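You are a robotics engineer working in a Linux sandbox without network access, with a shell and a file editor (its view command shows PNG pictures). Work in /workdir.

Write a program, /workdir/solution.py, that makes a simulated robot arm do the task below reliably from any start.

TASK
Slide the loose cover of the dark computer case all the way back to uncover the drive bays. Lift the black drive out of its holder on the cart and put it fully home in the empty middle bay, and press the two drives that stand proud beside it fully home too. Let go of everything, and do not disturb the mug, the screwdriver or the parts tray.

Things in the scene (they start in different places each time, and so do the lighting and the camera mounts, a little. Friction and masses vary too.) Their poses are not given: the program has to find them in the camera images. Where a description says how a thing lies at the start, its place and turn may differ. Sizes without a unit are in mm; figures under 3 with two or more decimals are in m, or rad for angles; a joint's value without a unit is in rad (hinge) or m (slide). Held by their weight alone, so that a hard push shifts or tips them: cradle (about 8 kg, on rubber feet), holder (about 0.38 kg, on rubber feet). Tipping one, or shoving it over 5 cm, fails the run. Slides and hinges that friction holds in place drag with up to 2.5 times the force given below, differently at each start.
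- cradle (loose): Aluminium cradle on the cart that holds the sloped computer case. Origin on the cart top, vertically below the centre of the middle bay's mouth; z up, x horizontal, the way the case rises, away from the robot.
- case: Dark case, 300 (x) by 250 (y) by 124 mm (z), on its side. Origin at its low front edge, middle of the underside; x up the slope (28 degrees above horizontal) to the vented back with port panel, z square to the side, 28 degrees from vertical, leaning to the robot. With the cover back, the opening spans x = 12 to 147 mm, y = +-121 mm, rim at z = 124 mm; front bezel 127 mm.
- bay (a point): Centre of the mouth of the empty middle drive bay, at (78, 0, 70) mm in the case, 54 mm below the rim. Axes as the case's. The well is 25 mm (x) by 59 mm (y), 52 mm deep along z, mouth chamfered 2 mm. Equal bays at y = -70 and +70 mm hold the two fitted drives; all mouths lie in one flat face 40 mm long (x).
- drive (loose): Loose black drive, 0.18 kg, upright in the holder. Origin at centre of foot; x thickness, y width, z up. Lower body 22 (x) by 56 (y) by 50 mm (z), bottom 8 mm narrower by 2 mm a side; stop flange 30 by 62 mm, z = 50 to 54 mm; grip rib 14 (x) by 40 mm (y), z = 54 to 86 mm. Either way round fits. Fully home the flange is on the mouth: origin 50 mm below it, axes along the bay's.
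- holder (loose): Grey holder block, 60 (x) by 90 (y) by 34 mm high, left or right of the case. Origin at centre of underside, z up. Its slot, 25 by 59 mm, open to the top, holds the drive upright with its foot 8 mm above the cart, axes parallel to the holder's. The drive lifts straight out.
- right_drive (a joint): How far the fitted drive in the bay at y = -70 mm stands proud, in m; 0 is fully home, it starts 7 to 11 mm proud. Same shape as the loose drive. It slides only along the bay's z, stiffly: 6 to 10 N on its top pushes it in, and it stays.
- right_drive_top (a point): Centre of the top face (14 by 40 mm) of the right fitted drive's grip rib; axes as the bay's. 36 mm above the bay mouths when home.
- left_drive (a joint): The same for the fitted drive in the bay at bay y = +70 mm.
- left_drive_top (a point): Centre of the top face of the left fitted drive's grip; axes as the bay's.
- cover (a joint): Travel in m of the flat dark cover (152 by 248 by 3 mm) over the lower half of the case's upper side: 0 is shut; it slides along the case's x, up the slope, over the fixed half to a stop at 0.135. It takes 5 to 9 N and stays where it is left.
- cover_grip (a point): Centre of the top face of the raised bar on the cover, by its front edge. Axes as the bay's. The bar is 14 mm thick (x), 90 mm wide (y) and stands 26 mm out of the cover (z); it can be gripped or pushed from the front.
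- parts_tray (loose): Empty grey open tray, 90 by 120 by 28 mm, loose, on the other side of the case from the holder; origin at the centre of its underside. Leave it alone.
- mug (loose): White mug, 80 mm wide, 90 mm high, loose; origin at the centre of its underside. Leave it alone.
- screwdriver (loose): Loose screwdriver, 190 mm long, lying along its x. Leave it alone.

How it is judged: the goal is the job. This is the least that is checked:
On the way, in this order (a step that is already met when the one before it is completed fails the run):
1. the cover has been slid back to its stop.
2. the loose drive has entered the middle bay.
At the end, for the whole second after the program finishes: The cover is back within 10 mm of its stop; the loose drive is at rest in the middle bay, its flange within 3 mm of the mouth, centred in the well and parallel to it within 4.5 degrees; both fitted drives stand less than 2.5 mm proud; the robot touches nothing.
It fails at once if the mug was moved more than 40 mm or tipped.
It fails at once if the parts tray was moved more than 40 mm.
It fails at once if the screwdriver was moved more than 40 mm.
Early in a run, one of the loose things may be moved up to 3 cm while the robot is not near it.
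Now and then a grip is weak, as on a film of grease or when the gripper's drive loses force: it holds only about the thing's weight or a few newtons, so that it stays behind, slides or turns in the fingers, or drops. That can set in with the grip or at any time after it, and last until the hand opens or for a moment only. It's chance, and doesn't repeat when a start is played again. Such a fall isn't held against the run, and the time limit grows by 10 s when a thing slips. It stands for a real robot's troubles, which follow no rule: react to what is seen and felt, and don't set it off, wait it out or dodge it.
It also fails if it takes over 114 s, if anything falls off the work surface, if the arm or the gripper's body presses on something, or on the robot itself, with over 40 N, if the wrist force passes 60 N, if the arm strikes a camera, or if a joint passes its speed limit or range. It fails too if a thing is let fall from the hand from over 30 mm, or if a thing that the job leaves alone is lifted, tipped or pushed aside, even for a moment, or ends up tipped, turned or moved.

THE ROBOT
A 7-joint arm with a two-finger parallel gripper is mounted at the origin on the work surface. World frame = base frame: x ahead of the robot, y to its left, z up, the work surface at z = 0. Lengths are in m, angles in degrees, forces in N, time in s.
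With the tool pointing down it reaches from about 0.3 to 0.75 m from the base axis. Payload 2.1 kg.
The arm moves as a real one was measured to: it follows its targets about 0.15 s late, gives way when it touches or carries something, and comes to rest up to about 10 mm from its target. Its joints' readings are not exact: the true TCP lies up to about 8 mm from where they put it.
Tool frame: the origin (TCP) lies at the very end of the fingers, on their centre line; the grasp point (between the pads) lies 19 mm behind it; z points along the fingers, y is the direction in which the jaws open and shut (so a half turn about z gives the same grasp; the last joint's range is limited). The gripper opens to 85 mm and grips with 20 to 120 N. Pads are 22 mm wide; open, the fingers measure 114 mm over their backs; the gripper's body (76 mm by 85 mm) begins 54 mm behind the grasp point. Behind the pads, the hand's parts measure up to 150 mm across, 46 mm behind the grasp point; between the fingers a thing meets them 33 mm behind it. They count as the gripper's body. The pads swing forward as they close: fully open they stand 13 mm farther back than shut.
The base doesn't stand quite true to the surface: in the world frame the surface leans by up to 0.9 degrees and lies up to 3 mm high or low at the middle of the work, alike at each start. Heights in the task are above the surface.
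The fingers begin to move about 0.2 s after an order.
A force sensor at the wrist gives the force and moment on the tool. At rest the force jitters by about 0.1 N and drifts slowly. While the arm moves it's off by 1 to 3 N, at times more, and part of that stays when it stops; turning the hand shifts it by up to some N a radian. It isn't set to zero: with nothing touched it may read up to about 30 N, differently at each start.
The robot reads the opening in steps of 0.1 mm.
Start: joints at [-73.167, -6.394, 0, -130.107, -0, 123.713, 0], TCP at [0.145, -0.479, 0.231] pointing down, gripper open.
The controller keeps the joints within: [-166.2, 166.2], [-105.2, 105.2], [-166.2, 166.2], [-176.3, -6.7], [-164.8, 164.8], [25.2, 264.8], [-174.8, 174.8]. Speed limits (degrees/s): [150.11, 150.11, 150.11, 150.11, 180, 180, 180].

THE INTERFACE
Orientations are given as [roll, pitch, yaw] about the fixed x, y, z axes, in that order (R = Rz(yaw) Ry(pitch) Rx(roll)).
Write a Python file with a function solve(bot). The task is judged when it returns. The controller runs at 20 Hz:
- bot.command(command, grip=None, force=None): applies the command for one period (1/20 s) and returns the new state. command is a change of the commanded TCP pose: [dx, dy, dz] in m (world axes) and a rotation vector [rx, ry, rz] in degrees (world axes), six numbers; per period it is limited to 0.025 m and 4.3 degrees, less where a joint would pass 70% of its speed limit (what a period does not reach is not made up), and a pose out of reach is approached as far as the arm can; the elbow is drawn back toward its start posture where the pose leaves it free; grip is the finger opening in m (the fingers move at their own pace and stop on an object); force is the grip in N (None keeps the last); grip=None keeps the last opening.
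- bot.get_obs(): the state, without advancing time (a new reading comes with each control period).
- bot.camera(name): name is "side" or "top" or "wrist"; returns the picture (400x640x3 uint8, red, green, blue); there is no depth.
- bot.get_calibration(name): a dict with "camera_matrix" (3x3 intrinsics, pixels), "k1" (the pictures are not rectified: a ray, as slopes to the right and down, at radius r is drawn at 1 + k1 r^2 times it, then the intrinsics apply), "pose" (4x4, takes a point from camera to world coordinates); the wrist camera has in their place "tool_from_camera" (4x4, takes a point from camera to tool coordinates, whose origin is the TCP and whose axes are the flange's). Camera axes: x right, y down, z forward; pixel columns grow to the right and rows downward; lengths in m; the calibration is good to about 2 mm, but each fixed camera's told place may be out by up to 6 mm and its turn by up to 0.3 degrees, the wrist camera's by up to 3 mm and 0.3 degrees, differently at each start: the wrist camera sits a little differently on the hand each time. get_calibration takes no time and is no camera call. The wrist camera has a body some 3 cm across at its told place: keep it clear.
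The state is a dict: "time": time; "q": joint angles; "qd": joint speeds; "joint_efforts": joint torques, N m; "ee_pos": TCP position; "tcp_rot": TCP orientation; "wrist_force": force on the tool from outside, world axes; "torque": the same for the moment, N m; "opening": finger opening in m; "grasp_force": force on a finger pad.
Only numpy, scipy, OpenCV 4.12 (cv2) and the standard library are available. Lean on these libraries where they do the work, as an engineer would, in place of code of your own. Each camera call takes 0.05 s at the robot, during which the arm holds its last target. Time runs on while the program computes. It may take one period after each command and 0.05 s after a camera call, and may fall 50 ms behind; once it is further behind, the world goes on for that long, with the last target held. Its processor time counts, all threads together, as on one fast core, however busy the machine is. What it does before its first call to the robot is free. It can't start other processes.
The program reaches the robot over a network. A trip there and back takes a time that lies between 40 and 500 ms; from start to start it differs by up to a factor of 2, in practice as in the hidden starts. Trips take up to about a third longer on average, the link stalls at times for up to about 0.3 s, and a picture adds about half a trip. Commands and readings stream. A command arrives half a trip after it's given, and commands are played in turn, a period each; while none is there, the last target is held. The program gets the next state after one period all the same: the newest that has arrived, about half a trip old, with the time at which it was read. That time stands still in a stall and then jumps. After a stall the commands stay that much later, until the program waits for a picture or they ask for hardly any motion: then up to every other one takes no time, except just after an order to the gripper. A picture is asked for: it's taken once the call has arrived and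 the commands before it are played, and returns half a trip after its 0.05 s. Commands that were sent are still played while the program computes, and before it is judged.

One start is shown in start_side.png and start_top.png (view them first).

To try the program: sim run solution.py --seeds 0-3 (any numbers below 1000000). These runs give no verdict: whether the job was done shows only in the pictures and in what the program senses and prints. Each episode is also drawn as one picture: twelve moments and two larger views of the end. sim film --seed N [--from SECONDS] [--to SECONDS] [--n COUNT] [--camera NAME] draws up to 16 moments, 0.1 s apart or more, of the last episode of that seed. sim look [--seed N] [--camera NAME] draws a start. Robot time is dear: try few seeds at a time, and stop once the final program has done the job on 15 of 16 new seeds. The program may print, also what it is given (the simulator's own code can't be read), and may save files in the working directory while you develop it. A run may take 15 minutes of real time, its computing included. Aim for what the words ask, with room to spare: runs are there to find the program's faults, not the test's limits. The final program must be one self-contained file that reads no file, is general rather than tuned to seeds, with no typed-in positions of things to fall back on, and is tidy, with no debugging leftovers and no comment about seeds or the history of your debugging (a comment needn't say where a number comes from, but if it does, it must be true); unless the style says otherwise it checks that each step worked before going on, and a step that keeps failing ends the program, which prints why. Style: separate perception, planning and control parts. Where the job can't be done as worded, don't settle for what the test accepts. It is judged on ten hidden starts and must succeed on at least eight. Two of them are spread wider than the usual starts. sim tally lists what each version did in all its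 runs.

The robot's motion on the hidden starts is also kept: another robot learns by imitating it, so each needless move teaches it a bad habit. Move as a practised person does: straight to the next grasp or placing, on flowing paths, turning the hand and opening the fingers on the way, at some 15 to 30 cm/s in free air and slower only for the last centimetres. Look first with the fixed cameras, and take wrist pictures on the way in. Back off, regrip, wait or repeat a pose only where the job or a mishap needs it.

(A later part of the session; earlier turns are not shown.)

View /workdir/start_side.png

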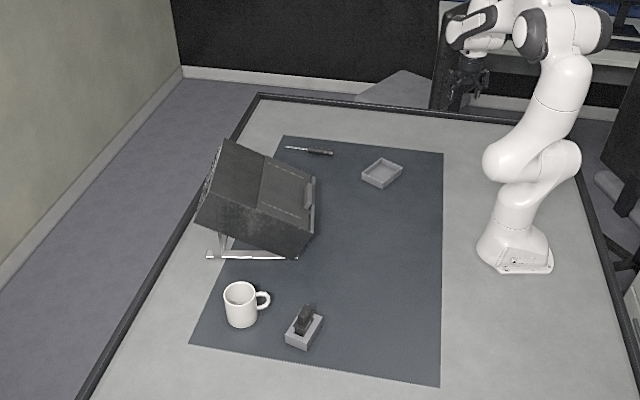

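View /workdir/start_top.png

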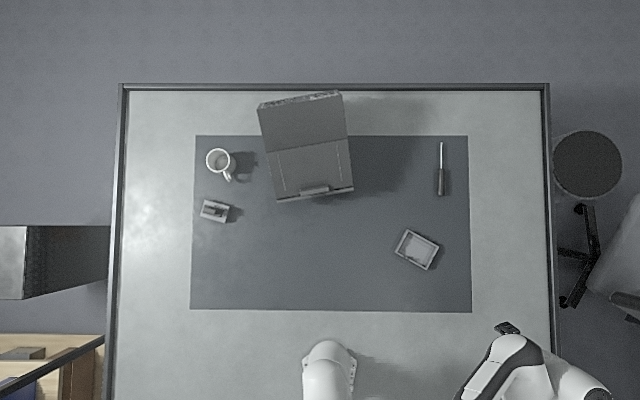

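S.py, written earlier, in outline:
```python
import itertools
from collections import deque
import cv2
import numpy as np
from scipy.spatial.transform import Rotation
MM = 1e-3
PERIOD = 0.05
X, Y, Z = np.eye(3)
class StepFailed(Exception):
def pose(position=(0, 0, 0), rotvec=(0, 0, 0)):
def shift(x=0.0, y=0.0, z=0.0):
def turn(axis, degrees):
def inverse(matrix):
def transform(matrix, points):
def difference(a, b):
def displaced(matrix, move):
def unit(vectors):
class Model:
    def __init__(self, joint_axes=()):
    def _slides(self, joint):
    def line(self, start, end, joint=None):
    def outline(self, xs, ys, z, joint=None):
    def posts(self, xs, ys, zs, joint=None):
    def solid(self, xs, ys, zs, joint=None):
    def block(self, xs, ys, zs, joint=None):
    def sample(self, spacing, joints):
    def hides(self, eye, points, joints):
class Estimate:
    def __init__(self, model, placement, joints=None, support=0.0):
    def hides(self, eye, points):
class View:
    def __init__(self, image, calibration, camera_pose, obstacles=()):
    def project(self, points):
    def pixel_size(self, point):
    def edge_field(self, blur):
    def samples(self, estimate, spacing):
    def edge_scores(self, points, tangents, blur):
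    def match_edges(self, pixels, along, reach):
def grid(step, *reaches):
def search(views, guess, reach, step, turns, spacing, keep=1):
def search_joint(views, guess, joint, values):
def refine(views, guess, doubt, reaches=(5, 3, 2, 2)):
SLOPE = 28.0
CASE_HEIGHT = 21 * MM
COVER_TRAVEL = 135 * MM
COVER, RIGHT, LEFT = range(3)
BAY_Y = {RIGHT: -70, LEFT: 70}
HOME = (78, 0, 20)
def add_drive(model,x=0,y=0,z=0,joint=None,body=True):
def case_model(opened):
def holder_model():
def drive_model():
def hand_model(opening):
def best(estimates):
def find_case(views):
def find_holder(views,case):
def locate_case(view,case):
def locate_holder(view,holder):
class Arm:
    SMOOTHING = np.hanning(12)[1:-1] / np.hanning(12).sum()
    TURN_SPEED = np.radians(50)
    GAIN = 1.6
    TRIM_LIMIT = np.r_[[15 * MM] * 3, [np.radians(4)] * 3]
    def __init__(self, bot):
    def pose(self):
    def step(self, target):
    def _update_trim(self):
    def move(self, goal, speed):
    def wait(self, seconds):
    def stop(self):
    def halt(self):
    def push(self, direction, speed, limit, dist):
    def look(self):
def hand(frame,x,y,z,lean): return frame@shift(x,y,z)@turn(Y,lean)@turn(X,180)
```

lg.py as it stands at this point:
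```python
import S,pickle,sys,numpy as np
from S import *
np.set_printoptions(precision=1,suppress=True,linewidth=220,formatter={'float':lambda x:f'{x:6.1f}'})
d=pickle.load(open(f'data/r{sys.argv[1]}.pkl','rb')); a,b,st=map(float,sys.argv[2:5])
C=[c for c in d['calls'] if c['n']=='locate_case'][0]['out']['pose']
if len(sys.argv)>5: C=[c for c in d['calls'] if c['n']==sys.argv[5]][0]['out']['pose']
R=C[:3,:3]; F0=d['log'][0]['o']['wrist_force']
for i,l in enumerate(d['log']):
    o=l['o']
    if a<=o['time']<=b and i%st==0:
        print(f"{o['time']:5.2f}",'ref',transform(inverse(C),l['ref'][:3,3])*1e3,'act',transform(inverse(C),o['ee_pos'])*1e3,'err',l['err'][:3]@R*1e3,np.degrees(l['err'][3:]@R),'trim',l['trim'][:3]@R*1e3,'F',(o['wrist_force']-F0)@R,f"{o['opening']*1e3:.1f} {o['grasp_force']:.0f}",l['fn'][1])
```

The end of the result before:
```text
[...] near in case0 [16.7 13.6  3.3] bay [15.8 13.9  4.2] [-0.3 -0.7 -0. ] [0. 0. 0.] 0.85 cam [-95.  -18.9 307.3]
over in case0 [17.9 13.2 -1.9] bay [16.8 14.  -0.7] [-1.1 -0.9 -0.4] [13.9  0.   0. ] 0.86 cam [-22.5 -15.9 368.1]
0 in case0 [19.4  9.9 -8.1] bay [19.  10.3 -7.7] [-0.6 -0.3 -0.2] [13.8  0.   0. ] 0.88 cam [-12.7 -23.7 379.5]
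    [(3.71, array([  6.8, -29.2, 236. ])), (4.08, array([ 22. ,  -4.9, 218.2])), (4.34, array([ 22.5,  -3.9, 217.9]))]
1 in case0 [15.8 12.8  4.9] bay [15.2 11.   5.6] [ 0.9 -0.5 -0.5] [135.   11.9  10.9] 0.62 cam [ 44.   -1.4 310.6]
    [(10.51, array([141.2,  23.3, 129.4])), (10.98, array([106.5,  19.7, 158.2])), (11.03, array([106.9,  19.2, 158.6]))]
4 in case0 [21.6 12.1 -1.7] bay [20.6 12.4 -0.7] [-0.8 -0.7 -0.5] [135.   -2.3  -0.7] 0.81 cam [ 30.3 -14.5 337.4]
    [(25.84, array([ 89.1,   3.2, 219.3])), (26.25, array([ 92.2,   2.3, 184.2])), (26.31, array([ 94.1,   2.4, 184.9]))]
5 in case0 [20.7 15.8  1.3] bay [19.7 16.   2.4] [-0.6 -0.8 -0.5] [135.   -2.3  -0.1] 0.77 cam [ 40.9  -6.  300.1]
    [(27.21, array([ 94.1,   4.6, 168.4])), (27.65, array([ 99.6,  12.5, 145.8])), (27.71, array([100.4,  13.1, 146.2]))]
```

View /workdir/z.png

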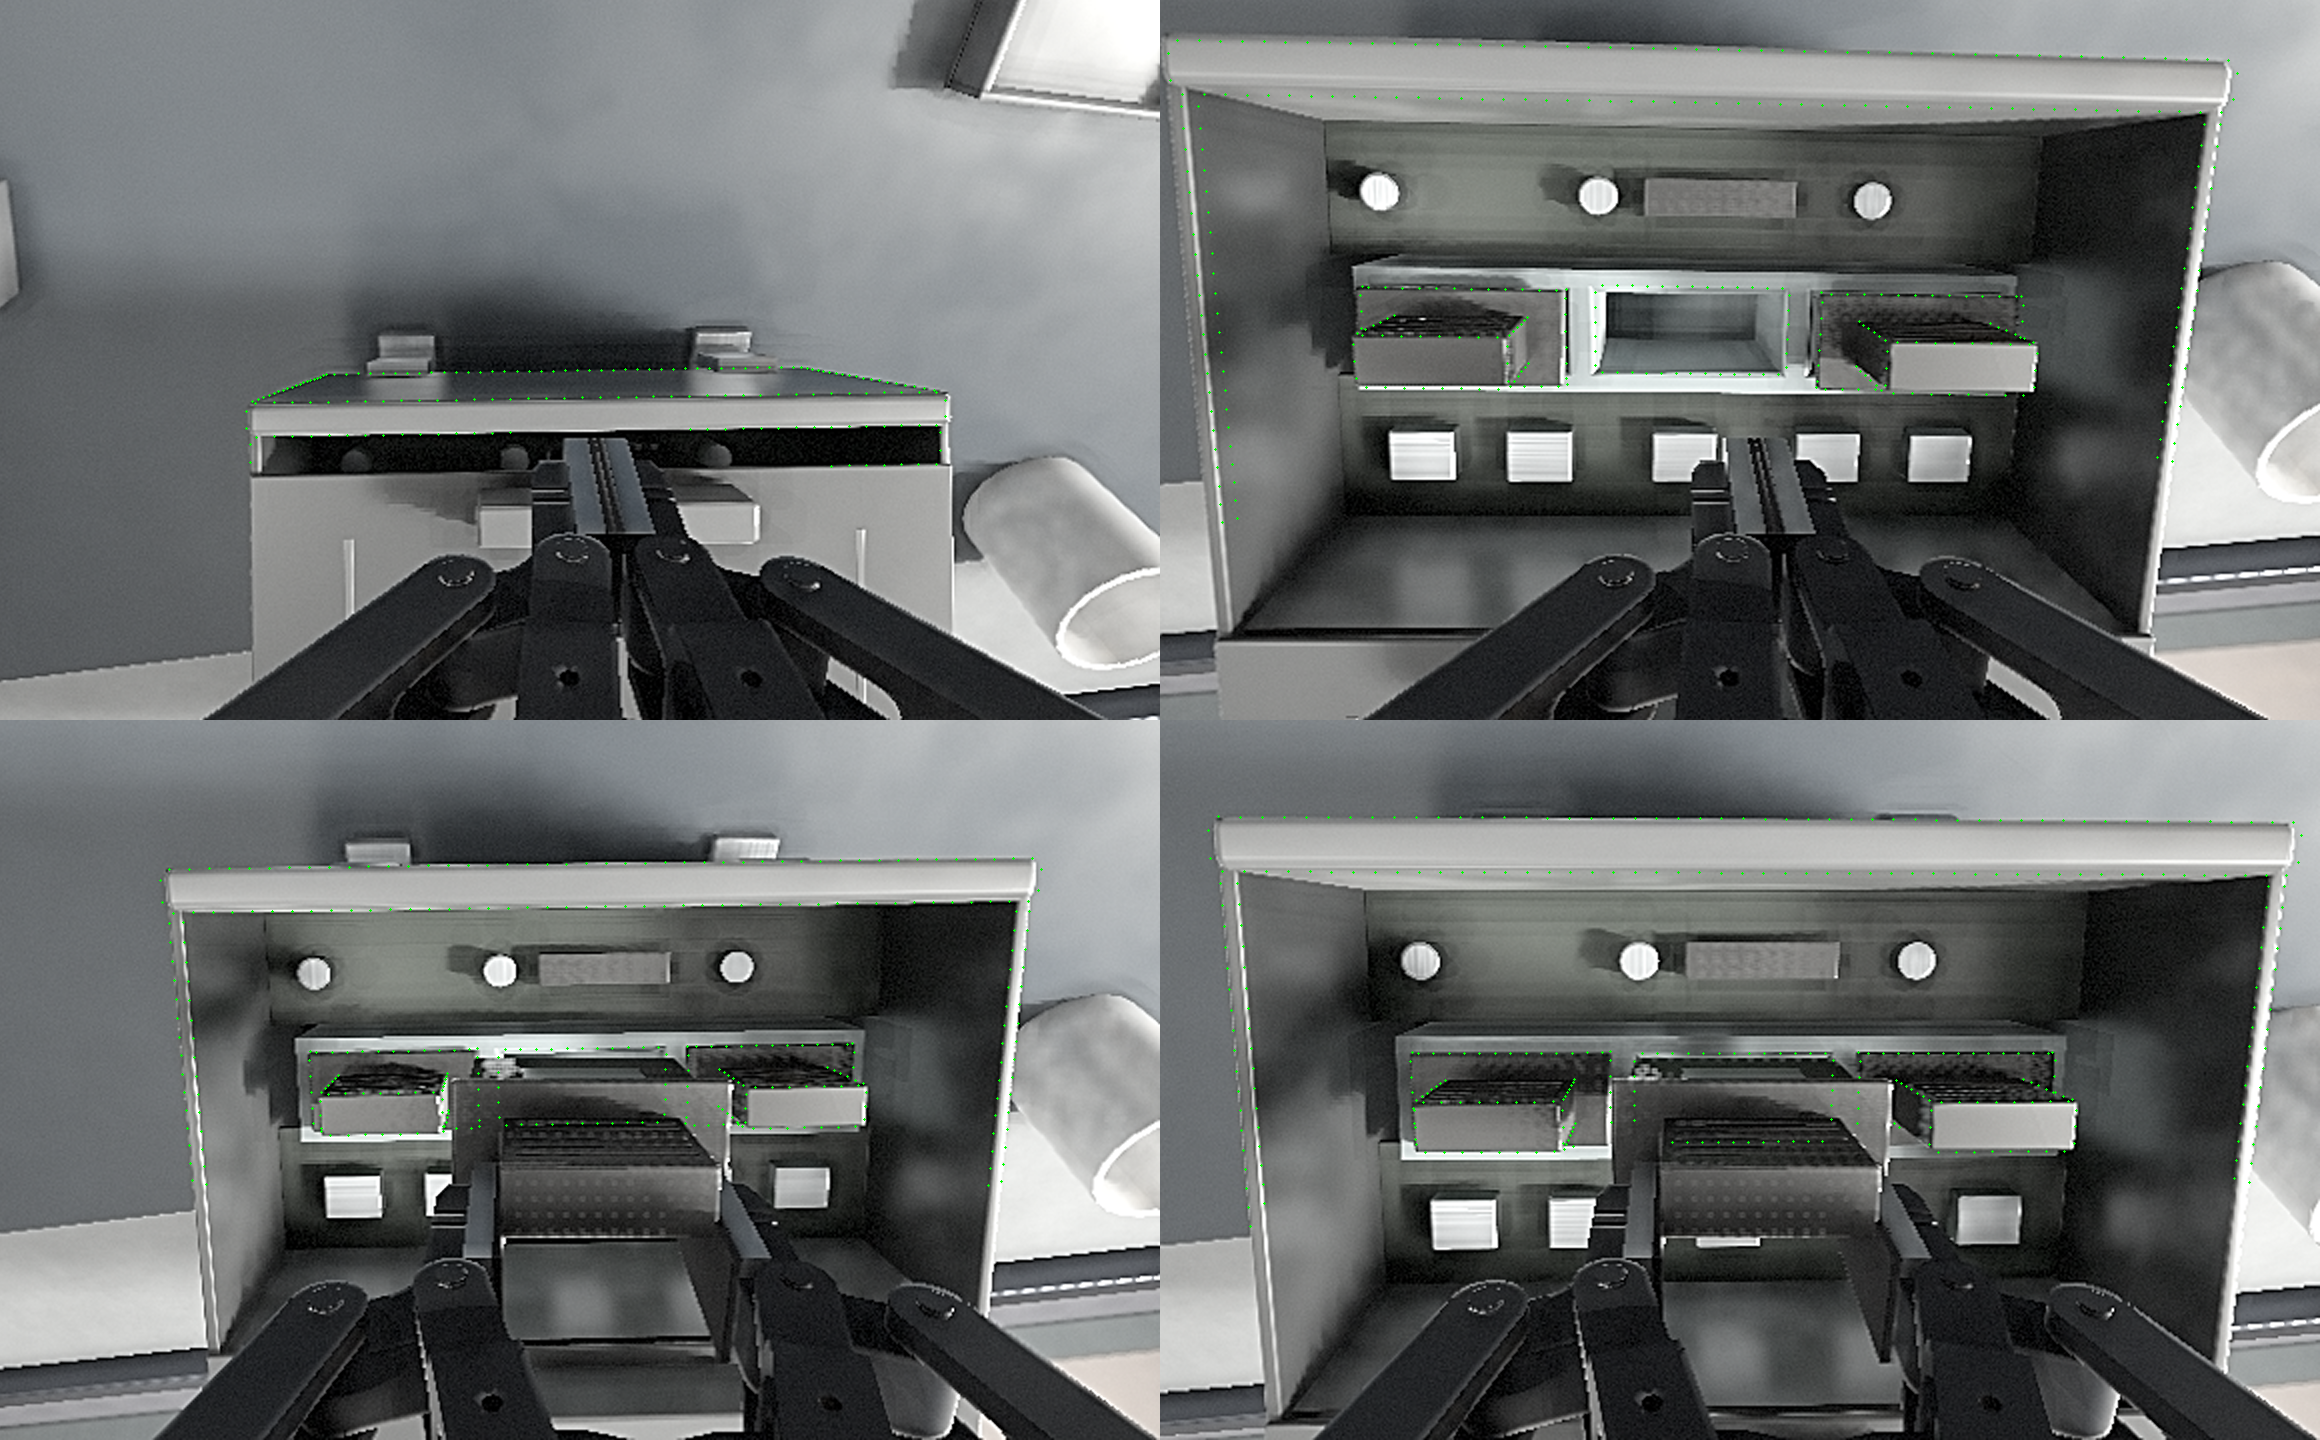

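```bash
cd /workdir; cat > idn.py <<'E'
import S,kin,pickle,numpy as np
from S import *
from scipy.optimize import least_squares
np.set_printoptions(precision=2,suppress=True,linewidth=220)
kin.TOOL=.2804
def P(o): return pose(o["ee_pos"], Rotation.from_euler("xyz", o["tcp_rot"], degrees=True).as_rotvec())
log,pics,cal=pickle.load(open('data/ex1.pkl','rb'))
O=[l[2] for l in log]; sent=[pose(l[0],Rotation.from_quat(l[1]).as_rotvec()) for l in log]
t=np.array([o['time'] for o in O]); q=np.radians([o['q'] for o in O]); qd=np.radians([o['qd'] for o in O])
J=np.array([kin.fk(x)[1] for x in q]); 
for lag in(5,6,7,8):
    idx=[i for i in range(lag,len(O)) if t[i]-t[i-lag]<lag*.05+.06]
    E=np.array([difference(sent[i-lag],P(O[i])) for i in idx]); W=np.r_[[1e3]*3,[200]*3]
    for name,Kq,Kx in[('diag',np.ones(7),np.zeros(6)),('droid',np.array([40,30,50,25,35,25,10.]),np.array([750,750,750,15,15,15.])),('droid400',np.array([40,30,50,25,35,25,10.]),np.array([400,400,400,15,15,15.]))]:
        z=np.zeros(7);Zs=[]
        for i in range(len(O)):
            z=np.clip(z+(q[i]-q[max(i-1,0)])/.002,-1,1);Zs.append(z)
        A=[]
        for i in idx:
            Jf=kin.fk(q[i],.107)[1]
            B=J[i]@np.linalg.inv(np.diag(Kq)+Jf.T@np.diag(Kx)@Jf)
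            A.append(np.hstack([B*Zs[i],J[i]*qd[i],B])*W[:,None])
        A=np.vstack(A);y=(E*W).ravel();x=np.linalg.lstsq(A,y,rcond=None)[0]
        print(lag,name,(E*W).std(0),(y-A@x).reshape(-1,6).std(0),x[:7]*(57.3 if name=='diag' else 1),x[7:14],x[14:])
E
python3 idn.py
```

```text
5 diag [ 7.47 12.75  7.28  4.32  6.71  4.23] [3.   2.58 3.34 1.86 1.86 0.87] [0.11 0.28 0.01 0.08 0.07 0.88 0.44] [0.12 0.16 0.11 0.16 0.13 0.16 0.12] [-0.01 -0.    0.01 -0.    0.02  0.01 -0.01]
5 droid [ 7.47 12.75  7.28  4.32  6.71  4.23] [2.35 2.3  3.1  1.53 1.49 1.04] [0.55 1.01 0.21 0.79 0.44 0.72 0.28] [0.11 0.15 0.11 0.14 0.12 0.15 0.11] [-0.12 -0.64  0.09  0.09  0.52  0.36 -0.09]
5 droid400 [ 7.47 12.75  7.28  4.32  6.71  4.23] [2.43 2.29 3.12 1.66 1.52 1.02] [0.37 0.7  0.1  0.46 0.41 0.73 0.28] [0.11 0.15 0.11 0.14 0.11 0.15 0.11] [-0.11 -0.45  0.16  0.1   0.58  0.32 -0.1 ]
6 diag [5.72 7.66 5.5  3.86 5.58 2.57] [2.78 2.18 2.8  1.68 1.69 0.78] [0.11 0.29 0.01 0.09 0.13 0.89 0.47] [0.07 0.12 0.06 0.12 0.07 0.11 0.07] [-0.01 -0.    0.01 -0.    0.02  0.01 -0.01]
6 droid [5.72 7.66 5.5  3.86 5.58 2.57] [2.09 1.95 2.44 1.34 1.28 0.93] [0.66 0.98 0.29 0.79 0.52 0.74 0.29] [0.06 0.11 0.06 0.09 0.06 0.1  0.06] [-0.1  -0.61  0.07  0.18  0.42  0.36 -0.08]
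6 droid400 [5.72 7.66 5.5  3.86 5.58 2.57] [2.19 1.93 2.46 1.46 1.33 0.91] [0.44 0.66 0.15 0.46 0.49 0.75 0.29] [0.06 0.11 0.06 0.09 0.06 0.11 0.06] [-0.08 -0.43  0.13  0.15  0.48  0.3  -0.09]
7 diag [4.66 3.22 3.81 3.43 4.49 1.22] [2.63 2.02 2.5  1.54 1.59 0.76] [0.12 0.3  0.   0.11 0.17 0.92 0.5 ] [0.02 0.07 0.01 0.07 0.02 0.07 0.01] [-0.01 -0.    0.01 -0.    0.02  0.01 -0.01]
7 droid [4.66 3.22 3.81 3.43 4.49 1.22] [1.92 1.82 2.06 1.17 1.16 0.88] [0.71 0.96 0.35 0.81 0.58 0.76 0.3 ] [0.01 0.06 0.01 0.05 0.01 0.05 0.  ] [-0.09 -0.61  0.07  0.23  0.36  0.34 -0.07]
7 droid400 [4.66 3.22 3.81 3.43 4.49 1.22] [2.03 1.8  2.08 1.3  1.22 0.86] [0.48 0.65 0.17 0.47 0.55 0.78 0.3 ] [0.01 0.06 0.01 0.05 0.   0.06 0.  ] [-0.08 -0.42  0.14  0.18  0.42  0.28 -0.08]
8 diag [4.87 4.61 2.6  3.05 3.54 1.69] [2.58 2.   2.34 1.44 1.55 0.77] [ 0.12  0.3  -0.    0.12  0.19  0.95  0.53] [-0.03  0.03 -0.04  0.02 -0.03  0.02 -0.04] [-0.01 -0.    0.01 -0.    0.02  0.01 -0.01]
8 droid [4.87 4.61 2.6  3.05 3.54 1.69] [1.84 1.83 1.89 1.05 1.1  0.88] [0.7  0.97 0.37 0.84 0.61 0.79 0.31] [-0.03  0.01 -0.04 -0.   -0.05  0.   -0.05] [-0.11 -0.62  0.09  0.24  0.33  0.33 -0.06]
8 droid400 [4.87 4.61 2.6  3.05 3.54 1.69] [1.97 1.81 1.92 1.2  1.18 0.85] [0.47 0.65 0.14 0.5  0.58 0.8  0.31] [-0.03  0.01 -0.04 -0.   -0.05  0.01 -0.05] [-0.11 -0.43  0.18  0.18  0.4   0.26 -0.08]
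```

```bash
cd /workdir; cat > idn2.py <<'E'
import S,kin,pickle,numpy as np,sys
from S import *
from scipy.optimize import least_squares
np.set_printoptions(precision=2,suppress=True,linewidth=220)
kin.TOOL=.2804
def P(o): return pose(o["ee_pos"], Rotation.from_euler("xyz", o["tcp_rot"], degrees=True).as_rotvec())
runs=[]
log,pics,cal=pickle.load(open('data/ex1.pkl','rb'))
runs.append(([l[2] for l in log],[pose(l[0],Rotation.from_quat(l[1]).as_rotvec()) for l in log]))
for s in sys.argv[1:]:
    L=pickle.load(open(f'data/r{s}.pkl','rb'))['log']; runs.append(([l['o'] for l in L],[displaced(l['ref'],l['trim']) for l in L]))
    T=P(L[0]['o']);S_=[]
    for l in L: T=displaced(T,np.r_[l['c'][:3],np.radians(l['c'][3:])]);S_.append(T)
    runs[-1]=(runs[-1][0],S_)
lag=7;D=[]
for O,sent in runs:
    t=np.array([o['time'] for o in O]); q=np.radians([o['q'] for o in O]); qd=np.radians([o['qd'] for o in O]);F0=O[0]['wrist_force'];z=np.zeros(7)
    for i in range(len(O)):
        z=np.clip(z+(q[i]-q[max(i-1,0)])/.002,-1,1)
        if i>=lag and t[i]-t[i-lag]<lag*.05+.06 and abs(qd[i]).max()<.3:
            F=O[i]['wrist_force']-F0; F=F*(np.linalg.norm(F)>4)
            D.append((difference(sent[i-lag],P(O[i])),kin.fk(q[i])[1],kin.fk(q[i],.107)[1],z,qd[i],F))
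E,J,Jf,Zs,QD,F=map(np.array,zip(*D));W=np.r_[[1e3]*3,[200]*3];print(len(E))
for nm,JJ in(('flange',Jf),('tcp',J)):
  for free in(0,1):
    def res(p):
        Kq=np.array([40,30,50,25,35,25,10.])*p[0];Kx=np.r_[[750*p[1]]*3,[15*p[2]]*3]
        K=np.diag(Kq)+np.einsum('nai,a,naj->nij',JJ,Kx,JJ)
        tau=p[3:10]*Zs+p[10:17]-np.einsum('nai,na->ni',J[:,:3],F)
        dq=np.linalg.solve(K,tau[...,None])[...,0]+p[17]*QD
        return np.r_[((E-np.einsum('nai,ni->na',J,dq))*W).ravel(),(p[:3]-1)*(1 if free else 1e4)]
    s=least_squares(res,np.r_[1,1,1,[.5]*7,[0]*8],loss='soft_l1');r=s.fun[:-3].reshape(-1,6);fr=~F.any(1)
    print(nm,s.x,r[fr].std(0),(E*W)[fr].std(0),r[~fr].std(0))
E
python3 idn2.py 2; python3 lg.py 2 19.4 29 4 locate_holder | cut -c1-190 | head -24;  python3 lg.py 2 24.5 29 4 
```

```text
506
flange [ 1.    1.    1.    0.34  1.04 -0.31  0.75  0.72  0.73  0.33  0.33 -0.75  0.1   0.48  0.18  0.22  0.01  0.05] [2.98 1.99 2.96 1.04 1.33 0.9 ] [5.01 2.89 5.15 2.03 2.9  1.35] [4.   1.66 2.31 1.47 3.   1.28]
flange [ 1.01  1.    1.65  0.28  1.12 -0.39  0.76  0.81  0.75  0.42  0.4  -0.96  0.07  0.67  0.21  0.35  0.02  0.06] [2.97 2.05 2.97 1.03 1.34 0.84] [5.01 2.89 5.15 2.03 2.9  1.35] [3.75 1.57 2.26 1.33 2.63 1.28]
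tcp [ 1.    1.    1.   -0.36  1.01 -0.3   0.62  0.85  0.47  0.35  1.33 -1.74 -0.07  2.05  0.32  1.4  -0.    0.07] [3.77 2.48 2.94 1.33 1.71 1.11] [5.01 2.89 5.15 2.03 2.9  1.35] [5.04 2.65 2.38 1.43 3.13 1.26]
tcp [ 1.31  0.7   0.71 -0.2   0.98 -0.44  0.77  0.95  0.63  0.37  1.08 -1.29 -0.15  1.32  0.35  1.02 -0.01  0.06] [3.6  2.29 3.05 1.17 1.64 1.19] [5.01 2.89 5.15 2.03 2.9  1.35] [3.82 1.79 3.24 1.44 2.86 1.57]
19.57 ref [  -4.0    0.8  148.0] act [  -9.6    6.7  159.6] err [   4.3   -5.7    0.7] [   0.4   -1.7   -0.7] trim [  -2.5    6.3    0.2] F [  -0.2    0.5   -0.2] 65.0 0 move
19.77 ref [  -1.3    0.3  121.9] act [  -9.9    5.7  158.8] err [   4.5   -5.1    0.7] [   0.3   -1.7   -0.7] trim [  -1.1    4.6    0.4] F [   0.1    0.5    0.5] 65.0 0 move
19.96 ref [  -0.1    0.0  102.1] act [ -10.9    3.8  148.4] err [   6.7   -3.2    1.2] [   0.1   -2.3   -0.3] trim [   0.7    3.3    0.7] F [  -0.3    0.7    0.3] 65.0 0 move
20.18 ref [   0.0   -0.0   88.5] act [  -7.5    1.5  116.1] err [   6.8   -1.7    1.1] [   0.0   -2.4   -0.2] trim [   2.9    2.6    1.0] F [  -0.0    1.0   -0.4] 65.0 0 move
20.38 ref [   0.0   -0.0   75.5] act [  -3.6    0.2   99.6] err [   4.5   -0.4    0.2] [  -0.0   -2.1   -0.1] trim [   4.7    2.3    1.1] F [   0.1    0.4   -0.4] 65.0 0 wait
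20.54 ref [   0.0    0.0   67.8] act [  -1.6   -0.1   93.5] err [   1.9    0.0    0.2] [  -0.1   -1.4   -0.0] trim [   5.6    2.3    1.2] F [  -0.1    0.5   -0.1] 65.0 0 wait
20.78 ref [   0.0   -0.0   67.0] act [  -0.4   -0.2   78.0] err [   0.8    0.3   -0.0] [  -0.1   -0.6    0.0] trim [   5.9    2.4    1.1] F [  -0.2    0.7   -0.1] 65.0 0 wait
20.98 ref [   0.0   -0.0   67.0] act [   1.0   -0.1   70.1] err [  -0.2    0.2   -0.1] [  -0.1   -0.2    0.0] trim [   6.0    2.4    1.1] F [   0.1    0.5   -0.2] 65.0 0 wait
21.16 ref [   0.0   -0.0   67.0] act [   2.5    0.2   69.6] err [  -2.2   -0.1    0.0] [  -0.2    0.3    0.0] trim [   5.5    2.4    1.1] F [  -0.2    0.4   -0.1] 65.0 0 wait
21.38 ref [   0.0   -0.0   67.0] act [   3.0    0.9   69.4] err [  -3.0   -0.7   -2.2] [  -0.4    0.5    0.1] trim [   4.6    2.3    0.8] F [  -0.2    0.5   -0.1] 65.0 0 wait
21.57 ref [   0.0   -0.0   67.0] act [   3.0    1.4   69.2] err [  -3.0   -1.3   -2.3] [  -0.5    0.5    0.1] trim [   3.6    2.0    0.0] F [  -0.1    0.3   -0.1] 58.0 0 wait
21.77 ref [   0.0   -0.0   67.0] act [   3.0    1.2   69.5] err [  -3.1   -1.5   -2.5] [  -0.6    0.5    0.1] trim [   2.7    1.5   -0.7] F [   0.3    0.4    4.1] 38.6 61 wait
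21.98 ref [   0.0   -0.0   67.0] act [   3.0    0.8   69.3] err [  -3.1   -1.0   -2.4] [  -0.7    0.6    0.2] trim [   1.7    1.1   -1.4] F [   0.6   -1.1    1.9] 39.2 30 wait
22.18 ref [   0.0   -0.0   67.5] act [   2.6    0.7   69.0] err [  -2.6   -0.7   -2.0] [  -0.8    0.5    0.3] trim [   0.8    0.9   -2.1] F [   0.5   -1.1    2.8] 39.5 22 move
22.35 ref [   0.0   -0.0   77.3] act [   2.5    0.8   68.9] err [  -2.5   -0.8   -1.4] [  -0.8    0.5    0.0] trim [  -0.0    0.6   -2.7] F [   0.7   -0.9    3.0] 39.5 22 move
22.57 ref [   0.0   -0.0   99.5] act [   2.4    0.9   68.8] err [  -2.4   -0.9   -0.0] [  -0.6    0.5   -0.3] trim [  -0.8    0.4   -2.8] F [   0.7   -0.7    3.4] 39.5 22 move
22.76 ref [   0.0   -0.0  130.1] act [   3.0    1.5   70.0] err [  -2.7   -1.2   -0.1] [  -0.5    0.5   -0.6] trim [  -1.6    0.0   -2.8] F [  -0.6   -0.5   -2.1] 39.5 21 move
22.97 ref [   0.0    0.0  176.1] act [   4.8    1.7   87.0] err [  -4.8   -1.7    0.1] [  -0.4    1.0   -0.8] trim [  -2.9   -0.5   -2.8] F [  -1.3   -0.5   -3.5] 38.4 60 wait
23.18 ref [   0.0    0.0  212.8] act [   6.3    2.6  124.4] err [  -6.2   -2.4   -0.1] [  -0.4    1.4   -0.7] trim [  -4.7   -1.1   -2.8] F [   0.2    0.6   -2.0] 38.4 60 wait
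23.36 ref [   0.0    0.0  220.0] act [   5.5    2.4  168.5] err [  -5.9   -2.6   -0.6] [  -0.4    1.4   -0.6] trim [  -6.7   -2.0   -2.9] F [   0.3    1.1   -1.0] 38.4 60 wait
23.93 ref [  -0.2    3.1  220.4] act [  -4.2    1.0  215.3] err [   4.2   -1.0   -0.2] [  -0.2    0.2   -0.0] trim [  -6.8   -2.5   -2.9] F [  -0.0    0.3   -1.3] 38.4 60 move
24.14 ref [  -2.4   31.2  224.1] act [  -4.4    1.1  215.3] err [   4.3   -1.1   -0.2] [  -0.2    0.2   -0.0] trim [  -5.4   -2.8   -2.9] F [   0.0    0.4   -1.2] 38.4 60 move
24.34 ref [  -6.1   78.5  230.3] act [  -3.9    7.7  215.3] err [   4.2   -4.3    1.6] [  -0.2    0.2   -0.1] trim [  -4.1   -3.6   -2.8] F [  -0.6   -1.5   -1.3] 38.4 60 move
24.54 ref [  -9.8  126.7  236.7] act [  -4.8   40.9  217.4] err [   2.3   -2.0    7.6] [   0.3   -2.2   -0.3] trim [  -3.2   -4.0   -0.7] F [   0.9   -1.3   -0.8] 38.4 60 move
24.54 ref [  45.6 -197.4  221.1] act [  25.3 -282.5  210.5] err [   5.2   -2.4    5.8] [  -0.2   -2.2   -0.2] trim [  -3.8   -3.3    1.2] F [   0.2   -1.5   -1.0] 38.4 60 move
24.75 ref [  54.1 -149.4  223.5] act [  36.1 -231.5  214.3] err [   3.1   -3.3    5.7] [   0.2   -3.4   -0.9] trim [  -2.5   -4.1    3.2] F [  -1.0    0.5   -2.2] 38.4 60 move
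24.92 ref [  62.6 -101.4  225.9] act [  43.6 -192.2  219.1] err [   2.4   -2.9    2.5] [   0.7   -3.1   -1.2] trim [  -1.7   -4.8    4.4] F [  -0.9    1.3   -1.6] 38.4 60 move
25.06 ref [  71.0  -53.3  228.3] act [  48.6 -162.5  222.3] err [   2.7   -2.3    0.4] [   0.9   -2.3   -1.2] trim [  -0.8   -5.5    4.8] F [  -1.5    0.2   -0.9] 38.4 60 move
25.32 ref [  78.3  -12.2  224.6] act [  59.0  -99.7  226.3] err [   2.9   -1.4   -0.2] [   0.8   -1.1   -0.9] trim [  -0.1   -5.8    4.7] F [  -2.0    2.3   -1.3] 38.4 60 move
25.51 ref [  80.6    0.5  201.6] act [  63.8  -71.9  228.4] err [   4.2   -1.0   -1.1] [   0.3   -0.3   -0.1] trim [   1.3   -6.1    4.5] F [  -0.7   -1.5   -0.4] 38.4 60 wait
25.74 ref [  80.6    0.7  191.2] act [  70.6  -19.3  230.5] err [   5.2   -1.4   -1.8] [  -0.2    0.2    0.5] trim [   2.7   -6.3    4.1] F [  -0.2    2.0    0.4] 38.4 60 wait
26.36 ref [  80.6    0.7  190.7] act [  77.0   -8.1  193.2] err [   4.8    9.2   -0.1] [   0.2    1.1    0.8] trim [   4.7   -6.1    3.2] F [  -0.7    0.6   -0.9] 38.4 60 move
26.52 ref [  80.6    0.7  183.3] act [  77.8   -7.9  193.6] err [   3.4    8.8    0.0] [   0.1    1.2    0.8] trim [   5.3   -4.7    3.3] F [  -0.8    0.4   -0.9] 38.4 60 move
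26.73 ref [  80.6    0.7  166.7] act [  77.9   -8.0  193.6] err [   2.7    8.7   -0.0] [   0.1    1.3    0.8] trim [   6.2   -1.9    3.3] F [  -1.0    0.2   -1.1] 38.4 60 wait
26.93 ref [  80.6    0.7  153.6] act [  78.3   -6.8  193.3] err [   2.3    7.9   -2.7] [   0.1    1.3    0.7] trim [   6.9    0.7    2.7] F [  -1.2    0.5   -0.4] 38.4 60 wait
27.14 ref [  80.6    0.7  151.0] act [  75.9   -6.9  182.1] err [   4.4    7.9   -0.2] [   0.3    0.8    0.4] trim [   8.1    3.2    2.5] F [  -1.3    0.6   -0.9] 38.4 60 wait
27.81 ref [  80.6    0.7  153.3] act [  82.3    2.8  154.3] err [  -1.6   -2.1    0.0] [  -0.1   -0.1   -0.1] trim [   8.6    4.0    2.5] F [  -0.8    0.4   -1.0] 38.4 60 move
27.99 ref [  80.6    0.7  174.0] act [  82.4    2.5  154.2] err [  -1.8   -1.8    0.0] [  -0.1   -0.1   -0.1] trim [   8.0    3.4    2.5] F [  -0.8    0.5   -1.0] 38.4 60 move
28.20 ref [  80.4   -0.3  208.0] act [  83.9    3.6  155.0] err [  -2.6   -2.5   -0.1] [  -0.2    0.0   -0.1] trim [   7.3    2.8    2.5] F [  -1.0    0.2   -1.4] 38.4 60 move
28.36 ref [  76.9  -20.4  227.7] act [  90.3    5.9  164.7] err [  -8.8   -5.1   -0.4] [  -0.3    0.9   -0.3] trim [   5.5    1.5    2.4] F [  -0.5    0.2   -1.9] 38.4 60 move
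28.59 ref [  68.9  -65.3  227.7] act [  96.8    3.3  205.9] err [ -16.4   -4.5   -0.7] [   0.3    1.5    0.0] trim [   1.1   -0.2    2.4] F [  -0.6    1.2   -0.9] 38.4 60 move
28.78 ref [  60.4 -113.4  225.3] act [  88.3  -20.3  226.2] err [ -12.7    2.3   -0.9] [   1.1    1.2    0.6] trim [  -3.5   -0.3    2.1] F [  -0.4    2.7    0.0] 38.4 60 move
28.98 ref [  51.9 -161.4  222.9] act [  74.0  -71.6  223.4] err [  -7.2    2.1    3.0] [   1.4    1.3    0.6] trim [  -6.4    0.4    2.8] F [   0.3    0.7   -0.7] 38.4 60 move
```

```bash
cd /workdir; cat > plant.py <<'E'
"""My own rough stand-in for the arm, fitted to logged motion, for tuning the tracking loop offline."""
import numpy as np, kin, S
from S import *
kin.TOOL=.2804
KQ=np.array([40,30,50,25,35,25,10.]);KX=np.array([750,750,750,15,15,15.]);DQ=np.array([4,6,5,5,3,2,1.]);DX=np.array([37,37,37,2,2,2.])
def mats(q):
    F=kin.frames(q);o=np.array([f[:3,3] for f in F]);z=np.array([f[:3,2] for f in F])
    Jf=np.vstack([np.cross(z,o[6]+.107*z[6]-o).T,z.T]);M=np.eye(7)*.12
    for m,p,n in((3.2,o[2]-.05*z[2],3),(3.6,o[3]*.75+.25*o[4],4),(1.2,o[3]*.3+.7*o[4],5),(1.7,(o[5]+o[6])/2,6),(2.,o[6]+.13*z[6],7)):
        Jv=np.cross(z,p-o).T;Jv[:,n:]=0;M+=m*Jv.T@Jv
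    return Jf,M
P0=np.r_[.7,1,.5,.8,.7,.75,.3, 0,-.6,0,.2,0,.3,0, 1,1,1,1, .03]
class Plant:
    def __init__(s,p,q): s.p=p;s.q=q.copy();s.qc=q.copy();s.v=np.zeros(7);s.fr=np.zeros(7);s.T=kin.fk(q)[0]
    def target(s,T):
        s.old=s.qc.copy()
        for k in range(2):
            M,J=kin.fk(s.qc);Ji=np.linalg.pinv(J);s.qc=s.qc+Ji@difference(T,M)+(k==0)*(np.eye(7)-Ji@J)@(kin.Q0-s.qc)*s.p[18]
    def run(s,dur):
        p=s.p;n=max(1,int(round(dur/.0125)));h=dur/n
        for i in range(n):
            if i%4==0:
                J,M=mats(s.q);K=np.diag(KQ*p[14])+J.T@(J*KX[:,None]*p[15]);D=np.diag(DQ*p[16])+J.T@(J*DX[:,None]*p[17]);Ai=np.linalg.inv(M/h+D+h*K*.5)
            v=Ai@(M@s.v/h+K@(s.qc-s.q)-p[7:14]-s.fr)
            for _ in range(3):
                for j in range(7):
                    f=min(max(s.fr[j]+v[j]/Ai[j,j],-p[j]),p[j]);v-=Ai[:,j]*(f-s.fr[j]);s.fr[j]=f
            s.v=v;s.q=s.q+h*v
E
cat > fitp.py <<'E'
import pickle,sys
from plant import *
from multiprocessing import Pool
np.set_printoptions(precision=2,suppress=True,linewidth=220)
def P(o): return pose(o["ee_pos"], Rotation.from_euler("xyz", o["tcp_rot"], degrees=True).as_rotvec())
log,pics,cal=pickle.load(open('data/ex1.pkl','rb'))
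O=[l[2] for l in log]; sent=[pose(l[0],Rotation.from_quat(l[1]).as_rotvec()) for l in log]
t=np.array([o['time'] for o in O]);q=np.radians([o['q'] for o in O])
tc=np.array([max(t[j]-(j-i)*.05 for j in range(max(0,i-0),i+1)) for i in range(len(t))])
seg=[0]+[p[4] for p in pics[1:]]
for a,b in zip(seg,seg[1:]): tc[a:b]=np.median(t[a:b]-np.arange(a,b)*.05)+np.arange(a,b)*.05
A=np.array([P(o) for o in O])
def sim(p):
    pl=Plant(p,q[0]);ts=[];qs=[]
    for i in range(len(t)):
        ts.append(tc[i]+p[19]);qs.append(pl.q.copy());pl.target(sent[i]);pl.run(tc[i+1]-tc[i] if i+1<len(t) else .05)
    Q=np.array([np.interp(t,ts,c) for c in np.array(qs).T]).T
    return np.array([np.r_[difference(kin.fk(a)[0],b)*np.r_[[1e3]*3,[200]*3],(a-c)[2]*30] for a,b,c in zip(Q[::2],A[::2],q[::2])])
if __name__=='__main__':
  p=np.r_[P0,.15];p0=p.copy();sc=np.r_[[.3]*14,[.3]*4,.03,.05]
  with Pool(4) as pool:
    for it in range(7):
        R=pool.map(sim,[p]+[p+.1*sc*e for e in np.eye(len(p))]);r=R[0].ravel();Jm=np.array([(x.ravel()-r)/.1 for x in R[1:]]).T
        print(R[0].std(0),p,flush=True);w=1/(1+(r/2)**2)
        p=p-.8*sc*np.linalg.solve(Jm.T@(Jm*w[:,None])+8*np.eye(len(p)),Jm.T@(w*r)+3*(p-p0)/sc)
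  np.save('plant.npy',p)
E
time OPENBLAS_NUM_THREADS=1 python3 fitp.py
```

```text
[ 5.7  11.88  5.77  2.73  3.57  3.85  5.92] [ 0.7   1.    0.5   0.8   0.7   0.75  0.3   0.   -0.6   0.    0.2   0.    0.3   0.    1.    1.    1.    1.    0.03  0.15]
[2.14 4.32 3.1  1.41 1.62 1.24 6.3 ] [ 0.68  1.01  0.4   0.72  0.43  0.89  0.25 -0.07 -0.61  0.24  0.32  0.44  0.34 -0.06  1.15  1.09  1.22  1.17  0.04  0.22]
[1.07 1.76 2.36 1.03 0.9  0.98 6.38] [ 0.68  1.07  0.23  0.72  0.3   0.94  0.24 -0.1  -0.62  0.41  0.4   0.72  0.34 -0.08  1.2   1.17  1.3   1.07  0.04  0.26]
[0.91 1.07 2.15 0.92 0.71 0.99 6.34] [ 0.63  1.09  0.07  0.75  0.26  0.95  0.24 -0.16 -0.63  0.47  0.41  0.83  0.32 -0.09  1.22  1.19  1.38  1.01  0.04  0.27]
[0.9  0.95 2.1  0.88 0.7  1.02 6.33] [ 0.6   1.09  0.01  0.76  0.24  0.94  0.24 -0.2  -0.63  0.49  0.43  0.86  0.3  -0.1   1.2   1.18  1.37  1.    0.04  0.27]
[0.9  0.93 2.08 0.86 0.7  1.03 6.34] [ 0.59  1.09  0.02  0.76  0.23  0.94  0.24 -0.21 -0.63  0.51  0.44  0.87  0.29 -0.1   1.19  1.18  1.37  1.    0.04  0.27]
[0.9  0.92 2.07 0.85 0.7  1.03 6.34] [ 0.58  1.1   0.02  0.76  0.22  0.93  0.24 -0.23 -0.63  0.53  0.45  0.88  0.29 -0.1   1.18  1.18  1.37  1.    0.04  0.27]

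real	1m6.473s
user	3m50.249s
sys	0m0.106s
```

```bash
cd /workdir; sed -i 's/(kin.Q0-s.qc)\*s.p\[18\]/((kin.Q0-s.qc)*WN)*s.p[18]/; s/^class Plant/WN=np.array([0,0,1,0,0,0,0.])\nclass Plant/' plant.py; python3 - <<'E'
import plant,fitp,numpy as np
p=np.load('plant.npy');p[:14]=plant.P0[:14]
for w in([0,0,1,0,0,0,0],[0,1,1,1,1,1,0],[0,1,1,1,1,1,1],[0,1,1,1,0,0,0],[0,0,1,0,1,0,0]):
  for g in(.01,.025,.05,.1):
    plant.WN=np.array(w,float);p[18]=g;print(w,g,fitp.sim(p).std(0))
print(np.degrees(fitp.q[::12]).round(1))
E
```

```text
[0, 0, 1, 0, 0, 0, 0] 0.01 [1.39 1.59 2.2  1.95 0.96 0.54 3.03]
[0, 0, 1, 0, 0, 0, 0] 0.025 [1.05 0.98 2.19 0.7  0.8  0.49 0.48]
[0, 0, 1, 0, 0, 0, 0] 0.05 [0.99 1.26 2.25 1.06 0.95 0.64 3.78]
[0, 0, 1, 0, 0, 0, 0] 0.1 [0.96 1.24 2.27 1.01 1.14 0.65 7.02]
[0, 1, 1, 1, 1, 1, 0] 0.01 [1.4  1.64 2.2  1.89 0.93 0.57 2.35]
[0, 1, 1, 1, 1, 1, 0] 0.025 [0.99 0.89 2.18 0.7  0.81 0.49 1.09]
[0, 1, 1, 1, 1, 1, 0] 0.05 [0.97 1.   2.22 0.84 0.91 0.64 3.29]
[0, 1, 1, 1, 1, 1, 0] 0.1 [0.98 1.1  2.24 1.01 0.99 0.72 5.2 ]
[0, 1, 1, 1, 1, 1, 1] 0.01 [1.36 1.66 2.18 1.93 0.97 0.54 3.36]
[0, 1, 1, 1, 1, 1, 1] 0.025 [1.3  1.49 2.24 1.7  0.91 0.53 2.46]
[0, 1, 1, 1, 1, 1, 1] 0.05 [1.21 1.36 2.31 1.36 0.88 0.62 2.76]
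[0, 1, 1, 1, 1, 1, 1] 0.1 [1.15 1.46 2.37 1.14 0.89 0.83 3.34]
[0, 1, 1, 1, 0, 0, 0] 0.01 [1.41 1.63 2.21 1.95 0.95 0.56 2.8 ]
[0, 1, 1, 1, 0, 0, 0] 0.025 [1.05 1.01 2.18 0.72 0.81 0.49 0.73]
[0, 1, 1, 1, 0, 0, 0] 0.05 [0.97 1.29 2.26 1.14 0.96 0.65 4.41]
[0, 1, 1, 1, 0, 0, 0] 0.1 [0.99 1.24 2.26 1.   1.23 0.67 7.62]
[0, 0, 1, 0, 1, 0, 0] 0.01 [1.41 1.65 2.19 1.91 0.94 0.57 2.44]
[0, 0, 1, 0, 1, 0, 0] 0.025 [0.98 0.88 2.18 0.71 0.8  0.48 1.3 ]
[0, 0, 1, 0, 1, 0, 0] 0.05 [0.97 1.   2.2  0.75 0.88 0.62 2.83]
[0, 0, 1, 0, 1, 0, 0] 0.1 [0.99 1.18 2.23 0.82 0.93 0.71 4.28]
[[ -73.2   -6.4   -0.  -130.2   -0.   123.7   -0. ]
 [ -73.2   -6.4    0.1 -130.3    0.   123.7   -0. ]
 [ -69.8  -13.2    2.2 -138.2    1.4  124.9   -1. ]
 [ -55.5  -33.8    8.2 -158.2    9.8  130.6   -3.4]
 [ -31.4  -46.5   21.7 -168.8   21.7  139.7    1. ]
 [ -21.   -39.6   35.9 -165.9   25.3  153.2    6.6]
 [ -20.6  -30.8   40.9 -161.1   18.9  160.1   12. ]
 [ -19.8  -30.6   39.7 -161.1   17.1  160.1   13.3]
 [ -17.4  -29.5   36.5 -161.1   12.6  160.4   16.4]
 [ -15.   -28.6   33.4 -161.1    8.3  160.6   19.5]
 [ -22.4  -18.7   37.9 -160.9   -2.8  170.2   27.3]
 [ -29.3  -14.4   42.8 -159.1  -11.   173.    33.6]
 [ -29.3  -14.4   42.1 -159.   -13.9  173.    35.8]
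 [ -27.9  -14.1   40.1 -158.9  -16.8  173.    38. ]
 [ -15.8  -15.7   27.3 -153.2  -11.4  166.3   31.8]
 [ -10.6  -18.    22.  -149.9   -9.4  159.8   29.1]
 [  -8.5  -18.    20.  -149.9   -9.4  159.5   29.1]
 [  -6.1  -18.    17.4 -149.9  -10.5  159.2   29.1]
 [  -4.3  -18.    11.7 -149.    -9.4  154.3   26.3]
 [  -5.6  -17.    -3.1 -139.8   -3.1  129.4   11.1]
 [  -7.3  -13.1   -4.7 -135.    -2.5  123.     8.8]
 [ -11.6   -8.4   -7.2 -135.    -2.5  125.9    2.5]
 [ -16.3   -0.4   -9.3 -132.8   -1.4  131.5   -5.2]
 [ -17.3   -0.3   -8.3 -132.6   -1.3  131.5   -5.4]
 [ -18.6   -0.3   -7.  -132.6   -1.3  131.5   -5.4]
 [ -19.8   -0.3   -5.9 -132.6   -1.3  131.5   -5.4]
 [ -20.7    5.2   -4.9 -134.2   -0.9  138.    -5.7]
 [ -21.5    6.5   -4.2 -134.3   -0.8  139.6   -5.7]
 [ -22.     6.5   -3.7 -134.3   -0.8  139.6   -5.7]]
```

```bash
cd /workdir; sed -i 's/p=np.r_\[P0,.15\]/p=np.r_[P0[:14],1.2,1.2,1.3,1,.025,.27]/; s/\[.3\]\*4,.03,.05/[.3]*4,.01,.05/; s/range(7):/range(6):/' fitp.py; OPENBLAS_NUM_THREADS=1 python3 fitp.py
```

```text
[1.18 1.15 2.35 0.75 1.   0.49 0.5 ] [ 0.7   1.    0.5   0.8   0.7   0.75  0.3   0.   -0.6   0.    0.2   0.    0.3   0.    1.2   1.2   1.3   1.    0.03  0.27]
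[0.71 0.84 2.1  0.46 0.64 0.34 0.48] [ 0.86  1.18  0.53  0.84  0.85  0.87  0.38 -0.   -0.76 -0.08  0.38  0.12  0.31  0.03  1.14  1.13  1.27  1.03  0.02  0.27]
[0.67 0.79 2.04 0.39 0.62 0.33 0.51] [ 0.96  1.25  0.57  0.85  0.9   0.88  0.41 -0.   -0.82 -0.11  0.43  0.12  0.3   0.04  1.11  1.1   1.24  1.04  0.02  0.27]
[0.67 0.77 2.02 0.37 0.62 0.33 0.52] [ 1.02  1.28  0.6   0.86  0.92  0.88  0.41 -0.01 -0.85 -0.12  0.46  0.11  0.3   0.05  1.09  1.1   1.22  1.04  0.02  0.27]
[0.68 0.77 2.02 0.36 0.62 0.33 0.53] [ 1.05  1.29  0.62  0.86  0.92  0.88  0.42 -0.01 -0.86 -0.12  0.47  0.11  0.3   0.05  1.09  1.09  1.22  1.04  0.02  0.27]
[0.68 0.76 2.01 0.36 0.62 0.33 0.53] [ 1.05  1.29  0.63  0.86  0.92  0.88  0.42 -0.01 -0.86 -0.12  0.47  0.1   0.29  0.05  1.08  1.09  1.21  1.03  0.02  0.27]
```

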